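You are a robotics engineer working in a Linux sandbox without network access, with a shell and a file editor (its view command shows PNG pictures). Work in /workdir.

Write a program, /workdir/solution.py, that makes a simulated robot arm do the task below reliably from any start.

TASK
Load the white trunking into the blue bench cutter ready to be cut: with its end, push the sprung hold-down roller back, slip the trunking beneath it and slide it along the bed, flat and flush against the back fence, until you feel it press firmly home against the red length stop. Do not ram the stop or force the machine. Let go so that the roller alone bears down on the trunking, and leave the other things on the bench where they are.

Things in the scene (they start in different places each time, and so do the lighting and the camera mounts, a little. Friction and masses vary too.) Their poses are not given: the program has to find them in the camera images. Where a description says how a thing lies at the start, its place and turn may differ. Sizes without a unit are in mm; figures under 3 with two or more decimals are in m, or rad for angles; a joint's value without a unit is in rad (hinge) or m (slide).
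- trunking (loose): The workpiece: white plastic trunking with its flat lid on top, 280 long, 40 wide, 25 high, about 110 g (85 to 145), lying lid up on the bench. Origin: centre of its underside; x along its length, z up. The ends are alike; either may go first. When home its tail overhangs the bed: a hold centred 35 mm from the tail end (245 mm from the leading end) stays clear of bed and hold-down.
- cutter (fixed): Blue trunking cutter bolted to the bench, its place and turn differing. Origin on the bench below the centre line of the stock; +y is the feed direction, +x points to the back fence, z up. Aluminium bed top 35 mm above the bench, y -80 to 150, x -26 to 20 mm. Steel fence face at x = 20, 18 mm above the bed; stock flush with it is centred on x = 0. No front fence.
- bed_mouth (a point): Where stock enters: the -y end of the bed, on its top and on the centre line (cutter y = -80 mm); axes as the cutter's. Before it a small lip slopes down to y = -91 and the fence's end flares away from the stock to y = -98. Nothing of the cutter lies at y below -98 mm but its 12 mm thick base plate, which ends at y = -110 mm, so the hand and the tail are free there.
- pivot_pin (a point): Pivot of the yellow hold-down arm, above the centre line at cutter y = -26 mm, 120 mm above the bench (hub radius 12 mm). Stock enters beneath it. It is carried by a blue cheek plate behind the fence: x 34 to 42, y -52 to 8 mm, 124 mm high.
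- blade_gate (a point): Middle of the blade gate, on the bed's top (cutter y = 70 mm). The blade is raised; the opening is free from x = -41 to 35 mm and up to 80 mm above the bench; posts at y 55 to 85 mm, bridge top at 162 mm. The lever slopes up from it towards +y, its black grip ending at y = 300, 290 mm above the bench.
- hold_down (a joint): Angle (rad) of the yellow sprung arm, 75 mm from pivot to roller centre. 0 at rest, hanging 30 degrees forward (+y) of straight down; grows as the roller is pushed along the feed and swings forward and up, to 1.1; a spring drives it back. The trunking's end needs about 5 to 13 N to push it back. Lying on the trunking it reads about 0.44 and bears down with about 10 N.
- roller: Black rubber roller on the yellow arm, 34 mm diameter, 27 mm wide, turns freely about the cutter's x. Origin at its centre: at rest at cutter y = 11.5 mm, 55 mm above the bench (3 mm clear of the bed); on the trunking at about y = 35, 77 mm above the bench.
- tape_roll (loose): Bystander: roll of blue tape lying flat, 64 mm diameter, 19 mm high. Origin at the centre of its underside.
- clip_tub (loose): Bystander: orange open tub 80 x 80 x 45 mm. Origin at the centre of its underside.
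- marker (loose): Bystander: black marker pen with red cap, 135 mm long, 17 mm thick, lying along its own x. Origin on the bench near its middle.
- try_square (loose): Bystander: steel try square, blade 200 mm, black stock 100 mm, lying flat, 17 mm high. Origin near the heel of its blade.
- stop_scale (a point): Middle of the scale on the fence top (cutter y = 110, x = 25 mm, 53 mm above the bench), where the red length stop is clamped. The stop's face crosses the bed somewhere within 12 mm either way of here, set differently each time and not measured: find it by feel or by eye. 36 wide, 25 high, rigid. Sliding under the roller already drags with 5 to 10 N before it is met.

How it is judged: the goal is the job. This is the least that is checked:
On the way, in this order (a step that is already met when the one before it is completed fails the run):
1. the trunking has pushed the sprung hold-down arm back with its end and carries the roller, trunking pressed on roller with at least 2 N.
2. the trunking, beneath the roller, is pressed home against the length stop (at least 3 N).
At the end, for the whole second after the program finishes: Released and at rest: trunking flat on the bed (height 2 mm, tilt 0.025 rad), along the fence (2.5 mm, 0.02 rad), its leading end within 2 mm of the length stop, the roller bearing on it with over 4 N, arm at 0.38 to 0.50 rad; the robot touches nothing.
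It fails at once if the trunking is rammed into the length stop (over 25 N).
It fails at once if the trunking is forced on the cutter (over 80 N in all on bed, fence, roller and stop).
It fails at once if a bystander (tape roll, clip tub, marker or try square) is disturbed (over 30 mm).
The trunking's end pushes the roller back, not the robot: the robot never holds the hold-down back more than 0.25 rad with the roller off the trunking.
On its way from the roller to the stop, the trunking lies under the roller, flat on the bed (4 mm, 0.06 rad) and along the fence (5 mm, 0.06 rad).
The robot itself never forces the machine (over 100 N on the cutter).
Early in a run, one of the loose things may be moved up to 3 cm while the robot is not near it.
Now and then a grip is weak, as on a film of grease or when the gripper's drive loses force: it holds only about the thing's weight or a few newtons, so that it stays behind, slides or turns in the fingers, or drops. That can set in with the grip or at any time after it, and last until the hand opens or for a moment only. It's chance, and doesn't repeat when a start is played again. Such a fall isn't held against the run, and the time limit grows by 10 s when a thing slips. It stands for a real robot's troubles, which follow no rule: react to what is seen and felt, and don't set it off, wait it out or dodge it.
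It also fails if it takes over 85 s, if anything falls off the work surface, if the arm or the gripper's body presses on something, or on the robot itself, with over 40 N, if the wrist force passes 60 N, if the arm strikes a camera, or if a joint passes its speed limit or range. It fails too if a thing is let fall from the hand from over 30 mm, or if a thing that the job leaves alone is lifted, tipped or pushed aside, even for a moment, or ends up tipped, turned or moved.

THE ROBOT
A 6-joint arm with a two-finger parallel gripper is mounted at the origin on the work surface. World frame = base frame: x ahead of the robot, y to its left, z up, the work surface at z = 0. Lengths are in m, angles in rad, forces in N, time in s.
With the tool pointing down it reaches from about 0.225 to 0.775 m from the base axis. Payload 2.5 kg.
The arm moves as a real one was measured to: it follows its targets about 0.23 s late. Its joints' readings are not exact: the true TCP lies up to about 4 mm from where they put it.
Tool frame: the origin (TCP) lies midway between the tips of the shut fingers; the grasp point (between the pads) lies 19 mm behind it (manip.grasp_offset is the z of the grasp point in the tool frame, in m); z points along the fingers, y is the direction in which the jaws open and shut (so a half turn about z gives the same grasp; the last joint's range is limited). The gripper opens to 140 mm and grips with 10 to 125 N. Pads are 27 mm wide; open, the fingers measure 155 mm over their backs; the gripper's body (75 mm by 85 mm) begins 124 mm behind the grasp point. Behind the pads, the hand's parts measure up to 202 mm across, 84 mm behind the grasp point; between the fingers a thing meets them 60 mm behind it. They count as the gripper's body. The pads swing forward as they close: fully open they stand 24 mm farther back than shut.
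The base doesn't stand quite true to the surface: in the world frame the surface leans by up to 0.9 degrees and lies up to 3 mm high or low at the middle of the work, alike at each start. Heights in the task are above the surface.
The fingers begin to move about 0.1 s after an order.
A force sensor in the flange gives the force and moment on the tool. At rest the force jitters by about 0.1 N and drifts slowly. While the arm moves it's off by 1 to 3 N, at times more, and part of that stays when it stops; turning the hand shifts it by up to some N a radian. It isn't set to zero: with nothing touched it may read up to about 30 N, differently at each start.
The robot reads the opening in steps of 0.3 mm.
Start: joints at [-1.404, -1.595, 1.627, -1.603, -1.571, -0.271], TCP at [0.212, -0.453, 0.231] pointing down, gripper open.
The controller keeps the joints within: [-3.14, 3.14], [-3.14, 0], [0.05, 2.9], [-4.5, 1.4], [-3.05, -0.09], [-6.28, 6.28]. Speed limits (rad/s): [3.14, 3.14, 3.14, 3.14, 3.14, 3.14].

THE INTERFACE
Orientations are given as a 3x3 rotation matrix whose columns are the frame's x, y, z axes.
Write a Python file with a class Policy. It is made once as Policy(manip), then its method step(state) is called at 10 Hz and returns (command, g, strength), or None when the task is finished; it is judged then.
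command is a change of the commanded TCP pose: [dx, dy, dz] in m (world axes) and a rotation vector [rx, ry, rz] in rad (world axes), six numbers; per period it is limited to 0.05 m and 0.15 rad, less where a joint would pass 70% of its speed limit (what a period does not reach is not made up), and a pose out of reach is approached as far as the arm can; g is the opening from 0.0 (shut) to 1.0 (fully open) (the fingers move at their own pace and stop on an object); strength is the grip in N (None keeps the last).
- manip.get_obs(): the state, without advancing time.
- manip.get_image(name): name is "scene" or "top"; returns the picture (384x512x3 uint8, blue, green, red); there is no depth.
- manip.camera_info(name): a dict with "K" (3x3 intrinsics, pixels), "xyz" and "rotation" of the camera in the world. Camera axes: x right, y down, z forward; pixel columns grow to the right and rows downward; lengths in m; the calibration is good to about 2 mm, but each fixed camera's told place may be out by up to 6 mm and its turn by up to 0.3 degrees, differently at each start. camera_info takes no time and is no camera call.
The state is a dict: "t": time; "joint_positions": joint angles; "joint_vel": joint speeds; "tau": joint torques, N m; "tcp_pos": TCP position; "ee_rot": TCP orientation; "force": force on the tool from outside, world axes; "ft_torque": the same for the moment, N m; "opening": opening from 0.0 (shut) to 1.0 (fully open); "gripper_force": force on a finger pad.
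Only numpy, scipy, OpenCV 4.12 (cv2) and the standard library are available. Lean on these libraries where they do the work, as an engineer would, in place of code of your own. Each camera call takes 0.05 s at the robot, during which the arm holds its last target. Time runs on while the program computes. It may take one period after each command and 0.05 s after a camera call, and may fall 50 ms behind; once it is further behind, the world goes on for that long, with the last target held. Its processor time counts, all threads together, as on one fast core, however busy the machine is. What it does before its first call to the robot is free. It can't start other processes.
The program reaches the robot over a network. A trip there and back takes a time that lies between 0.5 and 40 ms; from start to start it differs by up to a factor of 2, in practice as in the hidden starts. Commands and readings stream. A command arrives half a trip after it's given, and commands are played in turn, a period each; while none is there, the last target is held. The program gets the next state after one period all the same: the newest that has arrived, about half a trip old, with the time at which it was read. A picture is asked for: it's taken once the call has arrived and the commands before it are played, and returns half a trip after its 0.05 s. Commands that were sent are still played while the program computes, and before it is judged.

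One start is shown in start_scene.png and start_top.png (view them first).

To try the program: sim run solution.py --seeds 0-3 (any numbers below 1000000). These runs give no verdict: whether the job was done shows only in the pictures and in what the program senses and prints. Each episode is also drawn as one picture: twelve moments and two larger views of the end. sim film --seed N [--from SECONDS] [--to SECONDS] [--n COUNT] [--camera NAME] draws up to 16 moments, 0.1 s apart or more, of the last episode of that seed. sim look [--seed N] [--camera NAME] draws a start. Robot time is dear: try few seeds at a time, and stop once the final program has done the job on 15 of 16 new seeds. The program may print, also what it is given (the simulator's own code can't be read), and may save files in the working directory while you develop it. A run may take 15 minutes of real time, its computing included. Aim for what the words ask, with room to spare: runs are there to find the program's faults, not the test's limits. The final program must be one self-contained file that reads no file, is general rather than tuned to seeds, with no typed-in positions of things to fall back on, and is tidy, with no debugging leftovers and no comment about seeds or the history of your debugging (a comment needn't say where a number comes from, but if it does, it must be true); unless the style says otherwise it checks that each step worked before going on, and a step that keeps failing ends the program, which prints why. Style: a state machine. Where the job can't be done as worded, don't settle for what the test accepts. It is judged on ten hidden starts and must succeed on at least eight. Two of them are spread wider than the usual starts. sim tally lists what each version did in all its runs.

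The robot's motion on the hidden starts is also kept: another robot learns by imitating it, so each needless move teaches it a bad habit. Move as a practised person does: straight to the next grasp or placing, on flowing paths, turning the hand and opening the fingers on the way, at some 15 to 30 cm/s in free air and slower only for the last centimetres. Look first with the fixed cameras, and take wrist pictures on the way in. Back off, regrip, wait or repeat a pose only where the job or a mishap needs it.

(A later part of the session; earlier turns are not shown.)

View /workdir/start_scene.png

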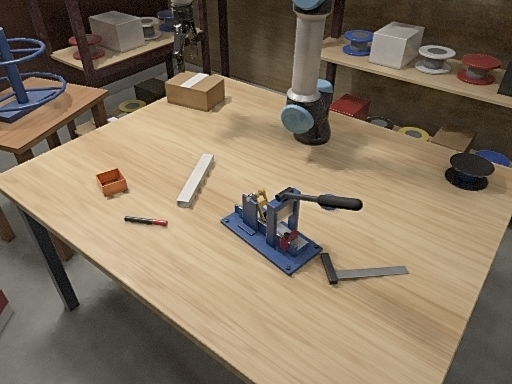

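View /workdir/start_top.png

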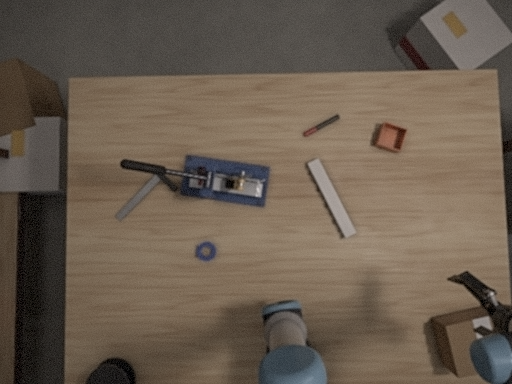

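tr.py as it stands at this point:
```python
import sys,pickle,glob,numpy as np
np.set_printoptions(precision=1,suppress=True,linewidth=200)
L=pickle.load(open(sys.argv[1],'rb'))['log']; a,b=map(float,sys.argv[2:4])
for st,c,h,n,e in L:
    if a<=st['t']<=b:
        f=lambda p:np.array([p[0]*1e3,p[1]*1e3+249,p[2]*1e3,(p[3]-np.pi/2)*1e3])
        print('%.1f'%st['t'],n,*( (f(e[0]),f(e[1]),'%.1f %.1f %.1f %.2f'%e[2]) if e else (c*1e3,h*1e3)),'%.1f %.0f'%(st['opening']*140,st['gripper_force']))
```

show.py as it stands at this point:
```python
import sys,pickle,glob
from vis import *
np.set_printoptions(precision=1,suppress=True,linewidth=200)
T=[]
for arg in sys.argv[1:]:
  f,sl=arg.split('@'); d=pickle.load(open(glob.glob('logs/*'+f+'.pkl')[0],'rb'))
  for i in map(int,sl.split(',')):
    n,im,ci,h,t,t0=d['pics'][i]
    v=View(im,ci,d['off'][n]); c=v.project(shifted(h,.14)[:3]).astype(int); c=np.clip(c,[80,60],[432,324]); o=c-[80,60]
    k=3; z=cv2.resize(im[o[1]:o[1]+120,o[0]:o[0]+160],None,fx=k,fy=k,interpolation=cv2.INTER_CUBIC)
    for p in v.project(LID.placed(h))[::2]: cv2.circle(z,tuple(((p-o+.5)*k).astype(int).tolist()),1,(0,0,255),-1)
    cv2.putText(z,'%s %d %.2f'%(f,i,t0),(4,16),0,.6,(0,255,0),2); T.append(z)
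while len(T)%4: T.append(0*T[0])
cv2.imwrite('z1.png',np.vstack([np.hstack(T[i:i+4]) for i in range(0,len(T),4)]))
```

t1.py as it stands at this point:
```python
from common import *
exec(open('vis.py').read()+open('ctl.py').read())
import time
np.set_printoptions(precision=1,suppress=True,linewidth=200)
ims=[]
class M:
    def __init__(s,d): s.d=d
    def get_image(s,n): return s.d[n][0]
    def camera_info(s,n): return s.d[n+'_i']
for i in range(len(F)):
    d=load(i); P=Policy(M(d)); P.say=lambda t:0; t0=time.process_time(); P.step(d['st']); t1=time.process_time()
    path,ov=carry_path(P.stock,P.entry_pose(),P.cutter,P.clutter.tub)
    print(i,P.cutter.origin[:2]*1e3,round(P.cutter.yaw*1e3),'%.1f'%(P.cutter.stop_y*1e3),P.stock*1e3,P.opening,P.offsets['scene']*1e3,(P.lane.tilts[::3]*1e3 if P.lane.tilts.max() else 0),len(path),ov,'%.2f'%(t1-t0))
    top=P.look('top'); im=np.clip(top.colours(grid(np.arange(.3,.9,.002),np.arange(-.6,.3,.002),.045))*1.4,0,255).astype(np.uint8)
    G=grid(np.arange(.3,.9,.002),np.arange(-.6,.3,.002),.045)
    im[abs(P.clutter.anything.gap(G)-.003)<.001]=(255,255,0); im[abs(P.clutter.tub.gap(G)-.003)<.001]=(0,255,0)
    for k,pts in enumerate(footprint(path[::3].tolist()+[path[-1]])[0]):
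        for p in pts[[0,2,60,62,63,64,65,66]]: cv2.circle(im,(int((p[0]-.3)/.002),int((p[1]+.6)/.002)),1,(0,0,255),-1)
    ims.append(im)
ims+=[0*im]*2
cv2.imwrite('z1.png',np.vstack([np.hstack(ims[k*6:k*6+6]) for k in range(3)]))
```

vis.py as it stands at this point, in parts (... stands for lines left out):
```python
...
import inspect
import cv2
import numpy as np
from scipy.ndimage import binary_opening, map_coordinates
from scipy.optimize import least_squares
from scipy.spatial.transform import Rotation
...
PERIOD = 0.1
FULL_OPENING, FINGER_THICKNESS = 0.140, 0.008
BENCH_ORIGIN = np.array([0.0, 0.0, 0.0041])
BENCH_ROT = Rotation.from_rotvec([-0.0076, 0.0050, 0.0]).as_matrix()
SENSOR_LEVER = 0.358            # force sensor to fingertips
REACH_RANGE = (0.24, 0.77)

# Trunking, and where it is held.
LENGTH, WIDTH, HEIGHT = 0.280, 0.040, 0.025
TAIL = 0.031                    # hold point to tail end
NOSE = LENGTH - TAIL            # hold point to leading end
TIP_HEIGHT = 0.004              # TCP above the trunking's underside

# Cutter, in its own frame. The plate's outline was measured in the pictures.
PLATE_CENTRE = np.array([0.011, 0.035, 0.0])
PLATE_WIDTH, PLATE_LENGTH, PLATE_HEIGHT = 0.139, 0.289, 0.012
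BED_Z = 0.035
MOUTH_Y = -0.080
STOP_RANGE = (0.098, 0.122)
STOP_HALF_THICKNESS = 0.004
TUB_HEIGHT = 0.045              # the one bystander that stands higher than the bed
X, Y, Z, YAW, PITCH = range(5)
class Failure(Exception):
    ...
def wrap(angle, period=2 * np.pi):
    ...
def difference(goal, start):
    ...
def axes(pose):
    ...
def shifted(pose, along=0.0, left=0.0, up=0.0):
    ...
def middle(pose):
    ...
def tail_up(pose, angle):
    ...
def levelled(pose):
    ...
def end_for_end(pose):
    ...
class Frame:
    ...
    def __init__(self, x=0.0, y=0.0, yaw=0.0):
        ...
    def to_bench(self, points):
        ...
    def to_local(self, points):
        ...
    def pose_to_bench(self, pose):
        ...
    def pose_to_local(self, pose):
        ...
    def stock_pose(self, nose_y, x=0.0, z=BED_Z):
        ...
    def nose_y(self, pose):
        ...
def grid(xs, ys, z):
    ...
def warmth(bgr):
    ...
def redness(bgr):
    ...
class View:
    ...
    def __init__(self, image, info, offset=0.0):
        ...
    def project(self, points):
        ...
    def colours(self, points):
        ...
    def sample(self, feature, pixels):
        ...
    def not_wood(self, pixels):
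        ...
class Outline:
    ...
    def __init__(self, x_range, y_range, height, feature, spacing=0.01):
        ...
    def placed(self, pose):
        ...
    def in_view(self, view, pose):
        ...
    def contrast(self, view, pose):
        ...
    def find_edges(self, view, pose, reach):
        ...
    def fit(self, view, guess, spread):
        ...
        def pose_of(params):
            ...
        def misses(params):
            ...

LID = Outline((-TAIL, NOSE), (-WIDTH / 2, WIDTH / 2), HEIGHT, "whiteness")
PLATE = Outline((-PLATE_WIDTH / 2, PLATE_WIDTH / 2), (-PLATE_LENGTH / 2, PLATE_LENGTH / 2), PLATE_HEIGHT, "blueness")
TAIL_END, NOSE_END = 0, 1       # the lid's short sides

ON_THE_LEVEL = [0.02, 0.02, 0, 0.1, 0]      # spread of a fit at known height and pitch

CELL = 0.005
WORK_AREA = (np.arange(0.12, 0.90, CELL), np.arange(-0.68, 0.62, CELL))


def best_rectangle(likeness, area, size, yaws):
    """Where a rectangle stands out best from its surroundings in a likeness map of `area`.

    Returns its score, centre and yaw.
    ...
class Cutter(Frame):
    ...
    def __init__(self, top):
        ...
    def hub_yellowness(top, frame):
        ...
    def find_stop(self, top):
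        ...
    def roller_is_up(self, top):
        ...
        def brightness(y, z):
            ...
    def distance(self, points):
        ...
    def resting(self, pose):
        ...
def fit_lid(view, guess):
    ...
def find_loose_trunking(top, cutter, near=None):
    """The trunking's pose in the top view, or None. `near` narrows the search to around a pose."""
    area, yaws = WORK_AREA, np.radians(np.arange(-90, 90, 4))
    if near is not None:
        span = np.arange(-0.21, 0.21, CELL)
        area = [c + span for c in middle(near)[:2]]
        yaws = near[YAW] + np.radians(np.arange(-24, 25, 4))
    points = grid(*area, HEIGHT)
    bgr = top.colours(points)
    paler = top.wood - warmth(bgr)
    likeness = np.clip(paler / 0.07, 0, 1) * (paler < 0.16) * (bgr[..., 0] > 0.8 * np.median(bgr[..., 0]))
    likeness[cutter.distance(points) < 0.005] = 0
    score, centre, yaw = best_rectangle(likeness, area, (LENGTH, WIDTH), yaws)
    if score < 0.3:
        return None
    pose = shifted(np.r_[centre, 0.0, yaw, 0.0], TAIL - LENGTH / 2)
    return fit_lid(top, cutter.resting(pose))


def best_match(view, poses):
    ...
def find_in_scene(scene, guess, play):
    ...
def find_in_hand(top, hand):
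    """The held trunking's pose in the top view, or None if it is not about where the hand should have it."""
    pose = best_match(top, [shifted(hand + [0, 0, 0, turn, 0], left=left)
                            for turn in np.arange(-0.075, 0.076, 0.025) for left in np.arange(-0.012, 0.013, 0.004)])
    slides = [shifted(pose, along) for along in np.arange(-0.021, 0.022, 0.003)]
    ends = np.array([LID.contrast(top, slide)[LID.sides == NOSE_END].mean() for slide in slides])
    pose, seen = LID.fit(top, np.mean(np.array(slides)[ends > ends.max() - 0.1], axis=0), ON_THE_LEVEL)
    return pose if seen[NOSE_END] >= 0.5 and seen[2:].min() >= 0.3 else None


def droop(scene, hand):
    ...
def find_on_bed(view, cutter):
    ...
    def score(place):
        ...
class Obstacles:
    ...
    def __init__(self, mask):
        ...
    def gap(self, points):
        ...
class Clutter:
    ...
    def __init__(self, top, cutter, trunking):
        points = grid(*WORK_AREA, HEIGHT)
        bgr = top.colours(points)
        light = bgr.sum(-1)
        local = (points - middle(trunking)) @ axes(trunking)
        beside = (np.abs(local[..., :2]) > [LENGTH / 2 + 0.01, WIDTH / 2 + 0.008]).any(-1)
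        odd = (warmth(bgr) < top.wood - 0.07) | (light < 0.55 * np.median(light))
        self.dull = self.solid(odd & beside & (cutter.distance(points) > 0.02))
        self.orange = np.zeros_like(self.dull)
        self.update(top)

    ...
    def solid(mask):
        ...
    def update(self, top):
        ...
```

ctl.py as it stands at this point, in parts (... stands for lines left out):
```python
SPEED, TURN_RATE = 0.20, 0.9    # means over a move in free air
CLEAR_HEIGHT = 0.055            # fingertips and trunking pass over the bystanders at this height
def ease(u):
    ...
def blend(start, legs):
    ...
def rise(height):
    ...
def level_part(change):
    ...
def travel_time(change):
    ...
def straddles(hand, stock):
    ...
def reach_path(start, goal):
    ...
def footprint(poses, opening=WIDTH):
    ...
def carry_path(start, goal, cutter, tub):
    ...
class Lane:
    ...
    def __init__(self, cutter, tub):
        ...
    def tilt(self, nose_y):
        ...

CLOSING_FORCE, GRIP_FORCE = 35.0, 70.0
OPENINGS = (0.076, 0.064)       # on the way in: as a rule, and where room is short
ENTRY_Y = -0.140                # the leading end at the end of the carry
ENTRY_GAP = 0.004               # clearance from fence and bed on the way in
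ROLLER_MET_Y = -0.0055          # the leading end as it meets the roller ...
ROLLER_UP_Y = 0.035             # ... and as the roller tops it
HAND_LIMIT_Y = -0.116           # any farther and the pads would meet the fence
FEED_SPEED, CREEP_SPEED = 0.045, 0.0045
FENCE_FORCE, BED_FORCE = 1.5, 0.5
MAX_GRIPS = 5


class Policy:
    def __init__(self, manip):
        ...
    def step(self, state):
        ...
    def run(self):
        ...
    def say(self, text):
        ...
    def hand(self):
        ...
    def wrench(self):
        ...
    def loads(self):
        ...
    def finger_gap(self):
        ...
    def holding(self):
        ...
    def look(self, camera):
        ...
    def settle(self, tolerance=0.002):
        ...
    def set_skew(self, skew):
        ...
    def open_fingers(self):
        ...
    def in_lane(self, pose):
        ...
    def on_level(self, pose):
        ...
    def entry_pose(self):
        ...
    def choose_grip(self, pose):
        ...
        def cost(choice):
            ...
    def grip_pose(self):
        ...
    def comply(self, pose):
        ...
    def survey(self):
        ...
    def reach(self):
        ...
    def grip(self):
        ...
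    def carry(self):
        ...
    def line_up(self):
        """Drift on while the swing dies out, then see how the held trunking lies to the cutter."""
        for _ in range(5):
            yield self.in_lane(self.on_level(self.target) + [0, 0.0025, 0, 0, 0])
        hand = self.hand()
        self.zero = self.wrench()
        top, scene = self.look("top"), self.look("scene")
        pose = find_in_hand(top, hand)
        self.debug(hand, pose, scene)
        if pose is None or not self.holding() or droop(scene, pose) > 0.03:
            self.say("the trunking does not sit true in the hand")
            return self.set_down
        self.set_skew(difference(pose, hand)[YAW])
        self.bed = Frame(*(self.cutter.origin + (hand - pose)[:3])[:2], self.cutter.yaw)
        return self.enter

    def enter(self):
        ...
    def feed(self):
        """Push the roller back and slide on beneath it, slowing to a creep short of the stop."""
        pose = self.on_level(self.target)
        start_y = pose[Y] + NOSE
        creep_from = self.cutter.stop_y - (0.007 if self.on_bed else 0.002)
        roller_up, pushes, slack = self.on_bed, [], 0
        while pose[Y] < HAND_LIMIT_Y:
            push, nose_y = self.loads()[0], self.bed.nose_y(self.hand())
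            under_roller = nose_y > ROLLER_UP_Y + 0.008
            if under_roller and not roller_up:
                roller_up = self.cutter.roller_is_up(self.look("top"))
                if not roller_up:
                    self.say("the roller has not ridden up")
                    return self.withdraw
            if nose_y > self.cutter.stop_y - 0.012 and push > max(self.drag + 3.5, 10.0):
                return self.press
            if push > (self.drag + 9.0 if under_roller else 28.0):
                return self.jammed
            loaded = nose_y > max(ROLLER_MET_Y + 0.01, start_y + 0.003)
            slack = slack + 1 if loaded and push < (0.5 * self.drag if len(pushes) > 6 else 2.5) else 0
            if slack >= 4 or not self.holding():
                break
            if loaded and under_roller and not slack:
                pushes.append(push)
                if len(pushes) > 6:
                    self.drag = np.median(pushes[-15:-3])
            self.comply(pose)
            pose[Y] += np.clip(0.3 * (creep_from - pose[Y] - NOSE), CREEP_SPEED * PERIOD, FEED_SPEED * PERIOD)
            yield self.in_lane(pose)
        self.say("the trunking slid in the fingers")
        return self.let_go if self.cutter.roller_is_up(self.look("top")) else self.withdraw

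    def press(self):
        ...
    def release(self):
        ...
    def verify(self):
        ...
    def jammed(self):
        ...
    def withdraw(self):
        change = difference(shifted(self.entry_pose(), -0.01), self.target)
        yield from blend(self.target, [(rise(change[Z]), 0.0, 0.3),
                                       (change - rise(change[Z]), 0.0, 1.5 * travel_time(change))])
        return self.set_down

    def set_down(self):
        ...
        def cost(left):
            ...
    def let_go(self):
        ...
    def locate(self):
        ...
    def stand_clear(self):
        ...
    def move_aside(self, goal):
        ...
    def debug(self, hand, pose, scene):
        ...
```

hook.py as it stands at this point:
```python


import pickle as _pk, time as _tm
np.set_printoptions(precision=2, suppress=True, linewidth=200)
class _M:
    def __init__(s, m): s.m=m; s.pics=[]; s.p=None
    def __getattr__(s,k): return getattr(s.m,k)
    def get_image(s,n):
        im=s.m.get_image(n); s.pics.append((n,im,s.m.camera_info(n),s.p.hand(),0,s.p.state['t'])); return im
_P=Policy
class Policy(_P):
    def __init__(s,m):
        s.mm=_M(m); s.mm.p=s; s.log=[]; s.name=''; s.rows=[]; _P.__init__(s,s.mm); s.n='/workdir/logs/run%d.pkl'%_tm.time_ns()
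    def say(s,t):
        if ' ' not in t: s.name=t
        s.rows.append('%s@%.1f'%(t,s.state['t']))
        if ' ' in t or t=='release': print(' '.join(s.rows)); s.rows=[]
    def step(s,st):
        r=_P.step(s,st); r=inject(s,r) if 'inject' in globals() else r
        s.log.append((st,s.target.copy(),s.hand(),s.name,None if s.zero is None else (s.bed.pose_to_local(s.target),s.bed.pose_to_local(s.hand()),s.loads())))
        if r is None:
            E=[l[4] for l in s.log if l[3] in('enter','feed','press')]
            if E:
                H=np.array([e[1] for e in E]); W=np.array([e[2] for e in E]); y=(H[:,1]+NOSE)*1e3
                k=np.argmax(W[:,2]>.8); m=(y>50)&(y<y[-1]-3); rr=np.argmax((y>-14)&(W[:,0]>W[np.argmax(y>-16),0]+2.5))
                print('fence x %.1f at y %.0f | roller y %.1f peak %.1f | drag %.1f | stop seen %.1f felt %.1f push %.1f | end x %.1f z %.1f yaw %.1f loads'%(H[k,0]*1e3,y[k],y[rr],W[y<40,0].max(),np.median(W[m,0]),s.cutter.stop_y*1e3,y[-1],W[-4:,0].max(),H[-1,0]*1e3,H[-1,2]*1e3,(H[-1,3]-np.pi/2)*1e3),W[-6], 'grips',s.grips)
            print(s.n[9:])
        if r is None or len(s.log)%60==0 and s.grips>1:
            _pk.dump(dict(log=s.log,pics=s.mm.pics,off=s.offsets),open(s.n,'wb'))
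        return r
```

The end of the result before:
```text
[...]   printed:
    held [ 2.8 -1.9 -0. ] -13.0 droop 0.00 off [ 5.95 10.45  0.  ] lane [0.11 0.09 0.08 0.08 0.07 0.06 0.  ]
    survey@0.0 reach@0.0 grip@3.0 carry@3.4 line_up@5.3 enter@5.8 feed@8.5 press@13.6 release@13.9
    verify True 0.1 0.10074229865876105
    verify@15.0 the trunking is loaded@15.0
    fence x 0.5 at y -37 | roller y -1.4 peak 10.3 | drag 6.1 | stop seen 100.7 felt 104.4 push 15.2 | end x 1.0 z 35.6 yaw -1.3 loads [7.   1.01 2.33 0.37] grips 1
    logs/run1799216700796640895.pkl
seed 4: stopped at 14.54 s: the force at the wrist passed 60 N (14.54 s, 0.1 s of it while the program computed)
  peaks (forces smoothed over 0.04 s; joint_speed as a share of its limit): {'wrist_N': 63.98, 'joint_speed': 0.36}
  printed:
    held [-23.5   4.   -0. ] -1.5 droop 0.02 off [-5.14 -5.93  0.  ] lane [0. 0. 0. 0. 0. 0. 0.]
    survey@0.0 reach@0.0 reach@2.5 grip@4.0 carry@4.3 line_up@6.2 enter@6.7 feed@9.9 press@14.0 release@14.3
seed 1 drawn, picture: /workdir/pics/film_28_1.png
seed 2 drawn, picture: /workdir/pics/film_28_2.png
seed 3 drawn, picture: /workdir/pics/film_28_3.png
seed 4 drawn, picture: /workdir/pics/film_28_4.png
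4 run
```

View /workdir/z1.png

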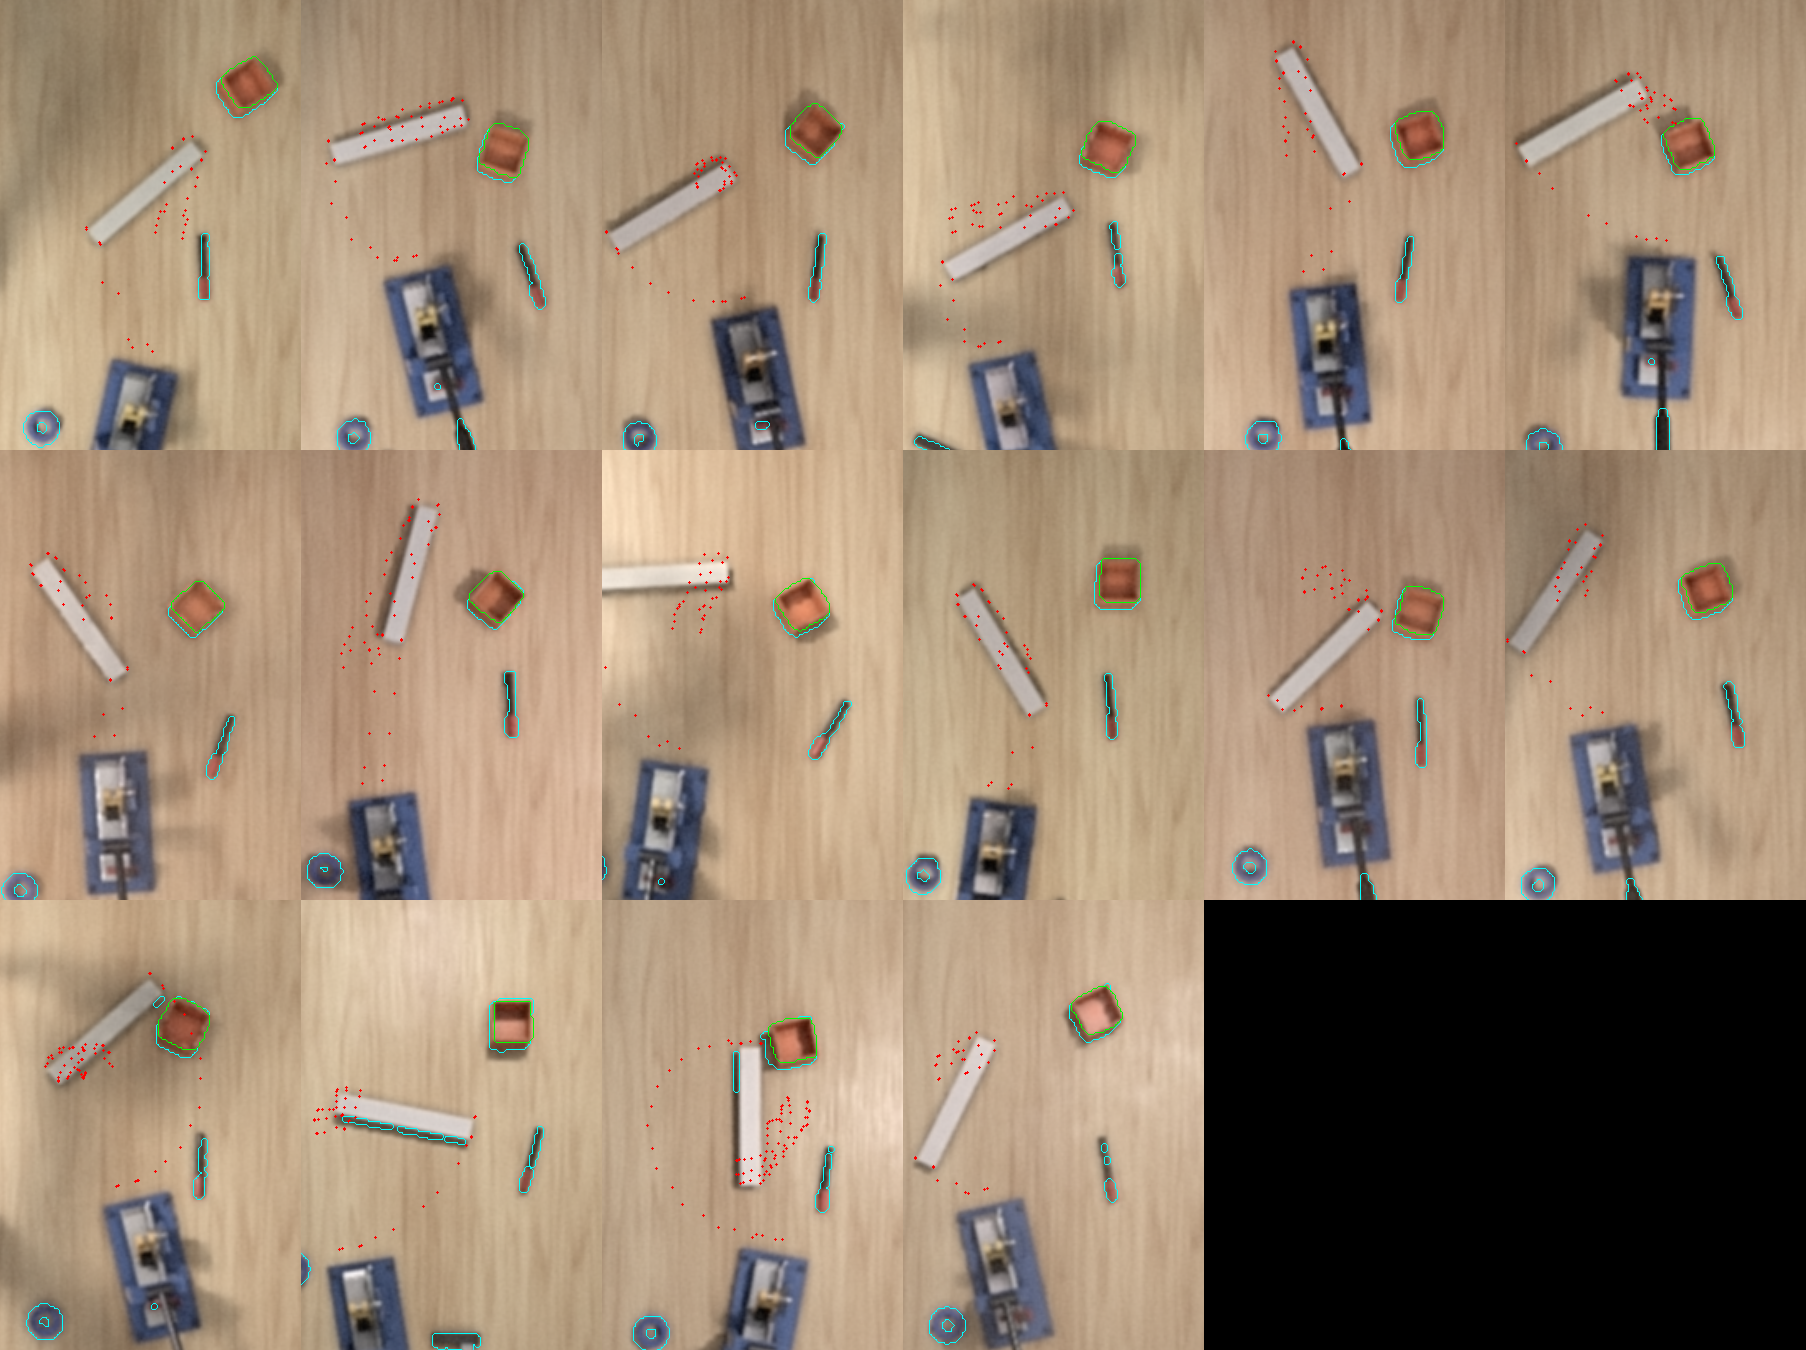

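```bash
cd /workdir; python3 tr.py logs/*4676828.pkl 6 8.8; python3 show.py 4676828@2,4,5,6,7,8,9,10
```

View /workdir/z1.png

View /workdir/pics/film_28_4.png

```text
6.1 enter [  -4.  -117.2   39.     9.4] [  -4.1 -128.2   38.9   21. ] -0.0 0.0 0.0 0.00 36.8 69
6.3 enter [  -4.  -112.7   39.     4.7] [  -4.1 -122.9   38.9   19.1] -1.2 -0.9 0.1 -0.03 36.8 69
6.4 enter [  -4.  -108.2   39.     2.4] [  -4.1 -121.1   38.9   16.5] -1.2 -0.2 0.1 -0.02 36.8 69
6.5 enter [  -4.  -103.7   39.     1.2] [  -4.1 -118.1   38.9   11.8] -0.5 -0.7 0.0 -0.03 36.8 69
6.6 enter [ -4.  -99.2  39.    0.6] [  -4.1 -114.2   38.9    7.6] -0.3 -0.3 -0.0 -0.02 36.8 69
6.7 enter [ -4.  -94.7  39.    0.3] [  -4.1 -110.    38.9    4.6] 0.3 0.1 0.0 -0.01 36.8 69
6.8 enter [ -4.  -90.2  39.    0.1] [  -4.1 -105.6   38.9    2.6] -1.0 -1.6 -0.0 -0.02 36.8 69
6.9 enter [ -4.  -85.7  39.    0.1] [  -4.1 -101.2   38.9    1.4] -1.0 -0.7 0.0 -0.00 36.8 69
7.0 enter [ -4.  -81.2  39.    0. ] [ -4.  -96.7  38.9   0.8] -0.3 -0.6 0.0 -0.01 36.8 69
7.1 enter [ -3.5 -76.7  39.    0. ] [ -4.1 -92.2  38.9   0.4] -1.2 0.4 0.0 -0.02 36.8 69
7.2 enter [ -3.  -72.2  38.4   0. ] [ -4.  -87.7  38.9   0.2] 0.2 -1.0 0.1 -0.02 36.8 69
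7.3 enter [ -2.5 -67.7  37.8   0. ] [ -3.9 -83.2  38.9   0.1] -0.4 -0.1 0.1 -0.01 36.8 69
7.4 enter [ -2.  -63.2  37.2   0. ] [ -3.6 -78.7  38.7   0.1] -0.6 0.0 0.0 -0.02 36.8 69
7.5 enter [ -1.5 -58.7  36.6   0. ] [ -3.2 -74.2  38.4   0. ] -0.4 -0.9 0.0 -0.02 36.8 69
7.6 enter [ -1.  -54.2  36.    0. ] [ -2.7 -69.7  37.9   0. ] -0.5 -0.6 -0.0 -0.03 36.8 69
7.7 enter [ -0.5 -49.7  35.4   0. ] [ -2.2 -65.2  37.3   0. ] -0.3 0.6 -0.0 -0.02 36.8 69
7.8 enter [ -0.  -45.2  35.4   0. ] [ -1.8 -60.7  36.7   0. ] -1.0 0.2 0.1 -0.01 36.8 69
7.9 enter [  0.5 -40.7  35.4   0. ] [ -1.3 -56.2  36.2   0.1] 0.2 0.4 0.1 -0.02 36.8 69
8.0 enter [  1.  -36.2  35.4   0. ] [ -0.8 -51.7  35.7   0.1] -0.5 0.3 0.1 -0.01 36.8 69
8.1 enter [  1.5 -31.7  35.4   0. ] [ -0.3 -47.3  35.5   0. ] -0.1 0.5 0.5 0.08 36.8 69
8.2 enter [  0.6 -27.2  35.4   0. ] [  0.1 -42.8  35.4   0.2] 0.7 -0.4 5.3 0.99 36.8 69
8.3 withdraw [  0.5 -31.3  36.3   0. ] [  0.3 -38.5  35.2   0.3] 1.1 0.4 1.7 0.35 39.6 17
8.4 withdraw [  0.1 -42.1  38.1   0. ] [  0.7 -33.9  35.3   0.4] 2.0 0.3 5.2 0.92 36.3 75
8.5 withdraw [ -0.5 -57.8  39.    0. ] [  0.3 -31.7  35.5   0.7] 1.3 0.8 3.5 0.68 36.3 75
8.6 withdraw [ -1.2 -76.5  39.    0. ] [  0.1 -33.5  36.1   1. ] -4.0 -0.1 2.8 0.59 36.3 75
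8.7 withdraw [ -2.  -96.4  39.    0. ] [ -0.2 -41.3  37.2   1.1] -2.7 -1.2 2.3 0.50 36.3 74
```

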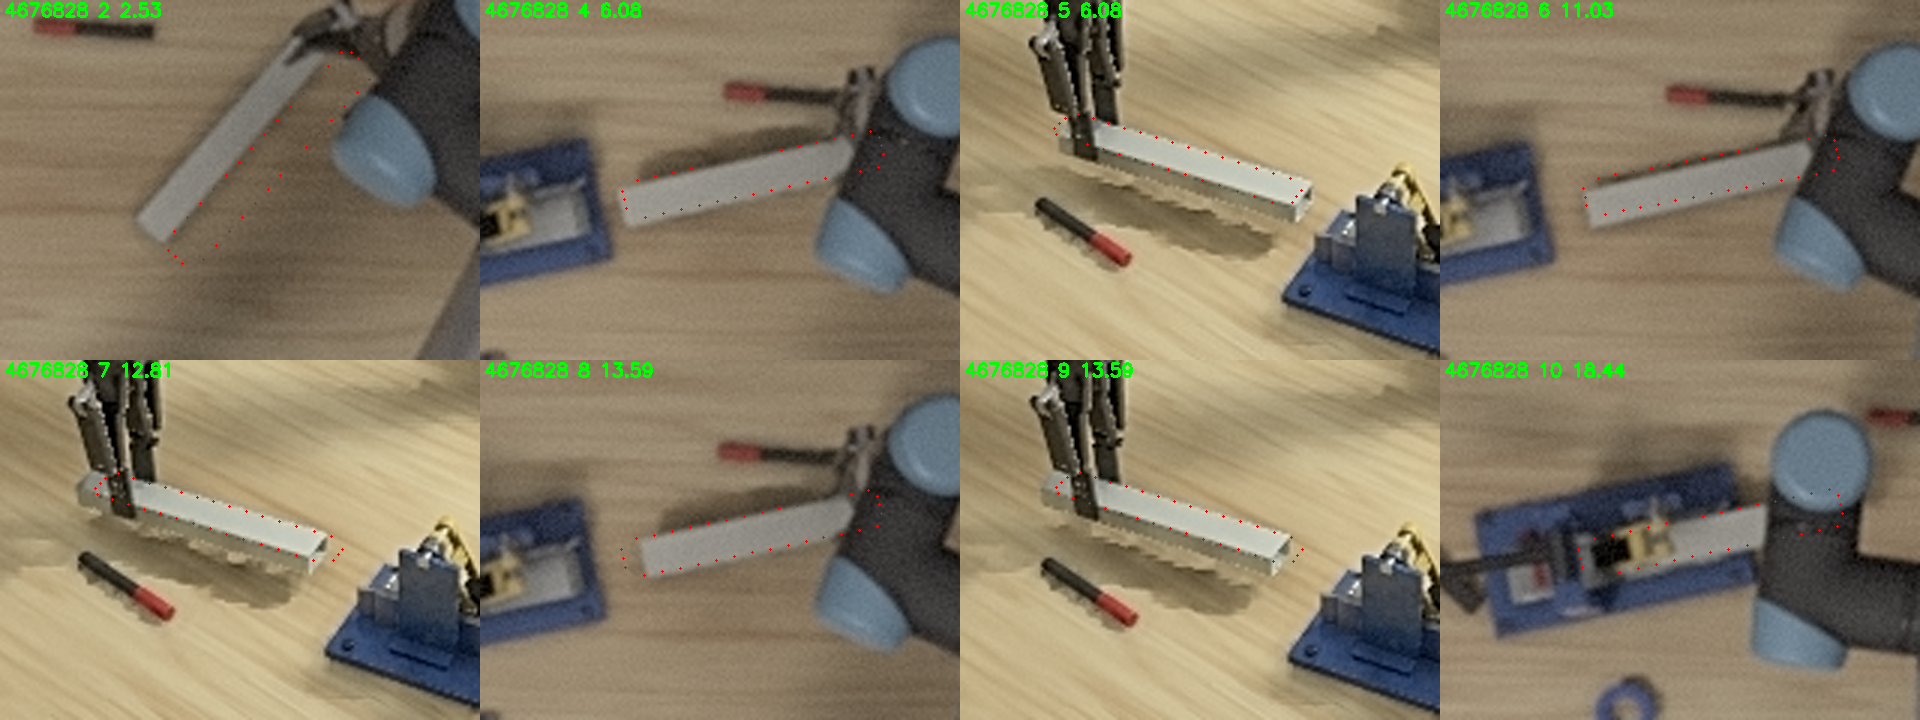

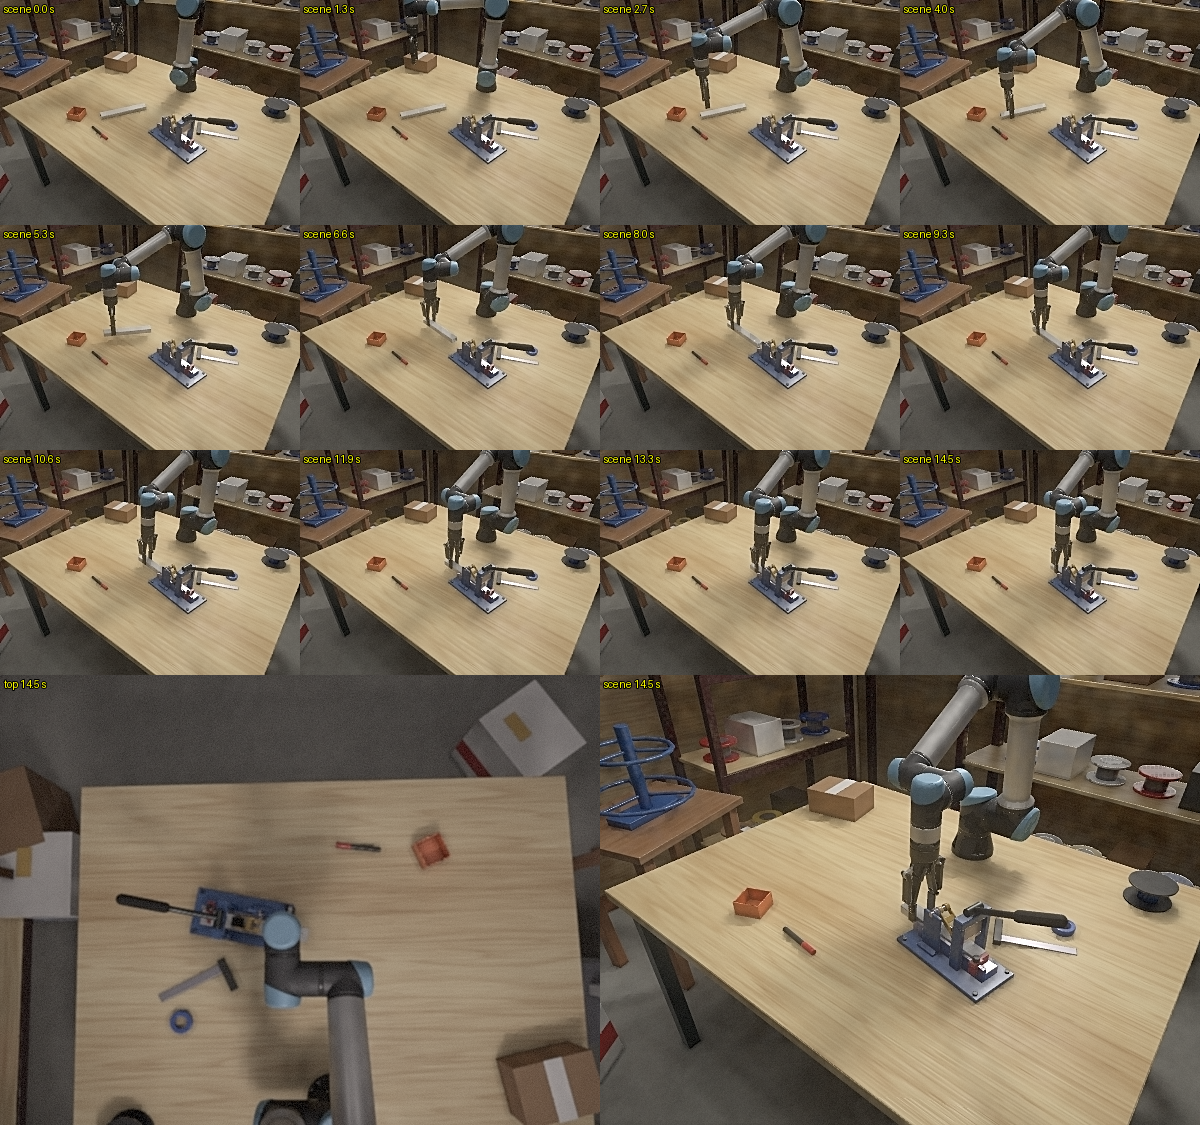

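```bash
cd /workdir; python3 - <<'E'
def rep(s,a,b):
    assert s.count(a)==1,(s.count(a),a); return s.replace(a,b)
s=open('vis.py').read()
s=rep(s,'''        light = bgr.sum(-1)
''','')
s=rep(s,'''        bgr = top.colours(points)
        local =''','''        local =''')
s=rep(s,"[LENGTH / 2 + 0.01, WIDTH / 2 + 0.008]","[LENGTH / 2 + 0.015, WIDTH / 2 + 0.015]")
s=rep(s,"(warmth(bgr) < top.wood - 0.07) | (light < 0.55 * np.median(light))","warmth(top.colours(points)) < top.wood - 0.055")
s=rep(s,'''    likeness = np.clip(paler / 0.07, 0, 1) * (paler < 0.16) * (bgr[..., 0] > 0.8 * np.median(bgr[..., 0]))
    likeness[cutter.distance(points) < 0.005] = 0
''','''    # 1 on white, 0 on wood, and a half where the robot or the cutter could be hiding the trunking.
    likeness = np.clip(paler / 0.07, 0, 1)
    hidden = (paler > 0.16) | (bgr[..., 0] < 0.8 * np.median(bgr[..., 0]))
    likeness[hidden] = np.minimum(likeness[hidden], 0.5)
    likeness[cutter.distance(points) < 0.005] = 0.5
''')
s=rep(s,'''    pose = shifted(np.r_[centre, 0.0, yaw, 0.0], TAIL - LENGTH / 2)
    return fit_lid(top, cutter.resting(pose))
''','''    pose = fit_lid(top, cutter.resting(shifted(np.r_[centre, 0.0, yaw, 0.0], TAIL - LENGTH / 2)))
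    return None if pose is None else cutter.resting(pose)
''')
s=rep(s,"TAIL = 0.031 ","TAIL = 0.029 ")
s=rep(s,"np.arange(-0.021, 0.022, 0.003)","np.arange(-0.03, 0.022, 0.003)")
s=rep(s,"    return pose if seen[NOSE_END] >= 0.5 and seen[2:].min() >= 0.3 else None","    return shifted(pose, -END_BLUR) if seen[NOSE_END] >= 0.5 and seen[2:].min() >= 0.3 else None")
s=rep(s,"\nCELL = 0.005","END_BLUR = 0.002                # how much too far forward the held trunking's end is seen\n\nCELL = 0.005")
open('vis.py','w').write(s)
s=open('ctl.py').read()
s=rep(s,'''        self.set_skew(difference(pose, hand)[YAW])
''','''        if self.cutter.stop_y - NOSE + self.cutter.to_local(hand[:3])[Y] - self.cutter.to_local(pose[:3])[Y] > HAND_LIMIT_Y:
            self.say("the hold is too far from the tail")
            return self.set_down
        self.set_skew(difference(pose, hand)[YAW])
''')
s=rep(s,"HAND_LIMIT_Y = -0.116 ","HAND_LIMIT_Y = -0.119 ")
s=rep(s,"(0.007 if self.on_bed else 0.002)","(0.008 if self.on_bed else 0.004)")
s=rep(s,"        while pose[Y] < HAND_LIMIT_Y:","        while pose[Y] < HAND_LIMIT_Y and self.cutter.to_local(self.target[:3])[Y] < HAND_LIMIT_Y + 0.006:")
s=rep(s,'''            slack = slack + 1 if loaded and push < (0.5 * self.drag if len(pushes) > 6 else 2.5) else 0
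            if slack >= 4 or not self.holding():
''','''            sliding = loaded and push < (0.5 * self.drag if len(pushes) > 6 else 2.5)
            slack = slack + 1 if sliding or not self.holding() else 0
            if slack >= 4:
''')
s=rep(s,'''        change = difference(shifted(self.entry_pose(), -0.01), self.target)
        yield from blend(self.target, [(rise(change[Z]), 0.0, 0.3),
                                       (change - rise(change[Z]), 0.0, 1.5 * travel_time(change))])
''','''        """Draw the trunking back out along the lane."""
        start = self.on_level(self.target)
        start[Y] = min(start[Y], self.on_level(self.hand())[Y] - 0.002)
        change = difference(self.on_level(self.entry_pose()), start)
        for pose in blend(start, [(rise(change[Z]), 0.0, 0.3), (level_part(change), 0.0, 2 * travel_time(change))]):
            yield self.in_lane(pose)
''')
open('ctl.py','w').write(s)
s=open('hook.py').read()
s=s.replace("len(s.log)%60==0 and s.grips>1","len(s.log)%25==0").replace("s.n='/workdir/logs/run%d.pkl'%_tm.time_ns()","s.n='/workdir/logs/run%d.pkl'%_tm.time_ns(); print(s.n[-11:-4])").replace("            print(s.n[9:])\n","")
open('hook.py','w').write(s)
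E
sed -i 's/+249/+251/' tr.py
python3 t1.py | cut -c1-110; cat > t4.py <<'E'
import pickle,glob
exec(open('vis.py').read())
np.set_printoptions(precision=1,suppress=True,linewidth=200)
for f in sorted(glob.glob('logs/run*')):
    d=pickle.load(open(f,'rb')); P=d['pics']; top=View(P[0][1],P[0][2]); c=Cutter(top); p=find_loose_trunking(top,c)
    q=find_loose_trunking(View(P[2][1],P[2][2]),c,p); print(f[-11:-4],None if q is None else (middle(q)-middle(p))*1e3)
    if '4676828' in f or '9418536' in f:
        q=find_loose_trunking(View(P[6][1],P[6][2]),c); print('   regrip',(q-P[6][3])[:3]@axes(q)*1e3,q*1e3)
E
python3 t4.py
```

```text
0 [558.  236.9] 225 107.2 [ 675.9 -293.9    0.  2427.4    0. ] 0.076 [15.4  2.4  0. ] 0 12 False 0.40
1 [548.4  50.9] -245 117.8 [ 601.1 -372.3    0.  2847.4    0. ] 0.076 [0.6 3.6 0. ] 0 21 False 0.40
2 [598.2 135. ] -205 110.4 [ 533.3 -250.7    0.  2593.2    0. ] 0.076 [-1.1  9.2  0. ] 0 18 False 0.41
3 [508.2 224.2] -210 116.9 [ 606.5 -182.5    0.  2625.6    0. ] 0.076 [-5.8 -5.6  0. ] 0 18 False 0.46
4 [539.3  79.1] -113 98.1 [ 474.9 -482.     0.  1060.4    0. ] 0.076 [ 4.9 -5.3  0. ] 0 13 False 0.46
5 [600.7  18.7] 41 100.7 [ 549.6 -421.9    0.  2619.2    0. ] 0.076 [ 5.8 10.3  0. ] [110.4 101.2  93.4  86.7 
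6 [522.5 111.9] -62 122.0 [ 394.5 -358.5    0.   960.7    0. ] 0.076 [5.7 1.9 0. ] 0 11 False 0.42
7 [465.6 202.9] -131 106.9 [ 547.4 -467.7    0.  1833.     0. ] 0.076 [-3.  7.  0.] 0 20 False 0.45
8 [418.9 132.3] 144 121.9 [ 523.6 -364.     0.  3082.5    0. ] 0.076 [9.  3.6 0. ] 0 19 False 0.48
9 [476.2 213.1] 136 117.2 [ 439.3 -296.2    0.  1021.     0. ] 0.076 [-2.6  6.4  0. ] 0 12 False 0.49
10 [576.7  52.6] -120 99.3 [ 621.1 -271.4    0.  2362.7    0. ] 0.076 [-8.2 -1.9  0. ] 0 14 False 0.49
11 [503.6  64.7] -177 111.5 [ 462.  -416.2    0.  2169.5    0. ] 0.076 [10.1  8.5  0. ] 0 13 False 0.48
12 [588.6 103.4] -233 103.4 [ 591.3 -419.5    0.  2415.3    0. ] 0.064 [ 7.5 -1.5  0. ] 0 16 False 0.48
13 [422.9 232.8] -160 107.4 [ 398.  -195.1    0.   193.3    0. ] 0.076 [9.2 0.9 0. ] 0 18 False 0.50
14 [619.  212.9] 183 112.8 [ 597.3  -62.1    0.  4716.6   -0. ] 0.076 [5.6 8.6 0. ] 0 37 False 0.46
15 [485.4 117.6] -225 114.0 [ 453.1 -301.1    0.  2028.9    0. ] 0.076 [ 5.7 13.5  0. ] 0 12 False 0.45
4182473 [-0.5  0.1  0. ]
7125134 [ 1.1 -0.9  0. ]
8686675 [-1.   0.4  0. ]
8848945 [-0.2  0.2  0. ]
9418536 [15.1 10.4  0. ]
   regrip [ 3.5 -4.5 -8.9] [ 525.3 -217.5    1.2 1420.5   42.8]
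3278302 [15.3 10.3  0. ]
6640895 [-0.1  0.1  0. ]
4676828 [ 0.1 -0.1  0. ]
   regrip [ 22.7   0.5 -10. ] [ 638.4 -136.6    0.  1814.1    0. ]
```

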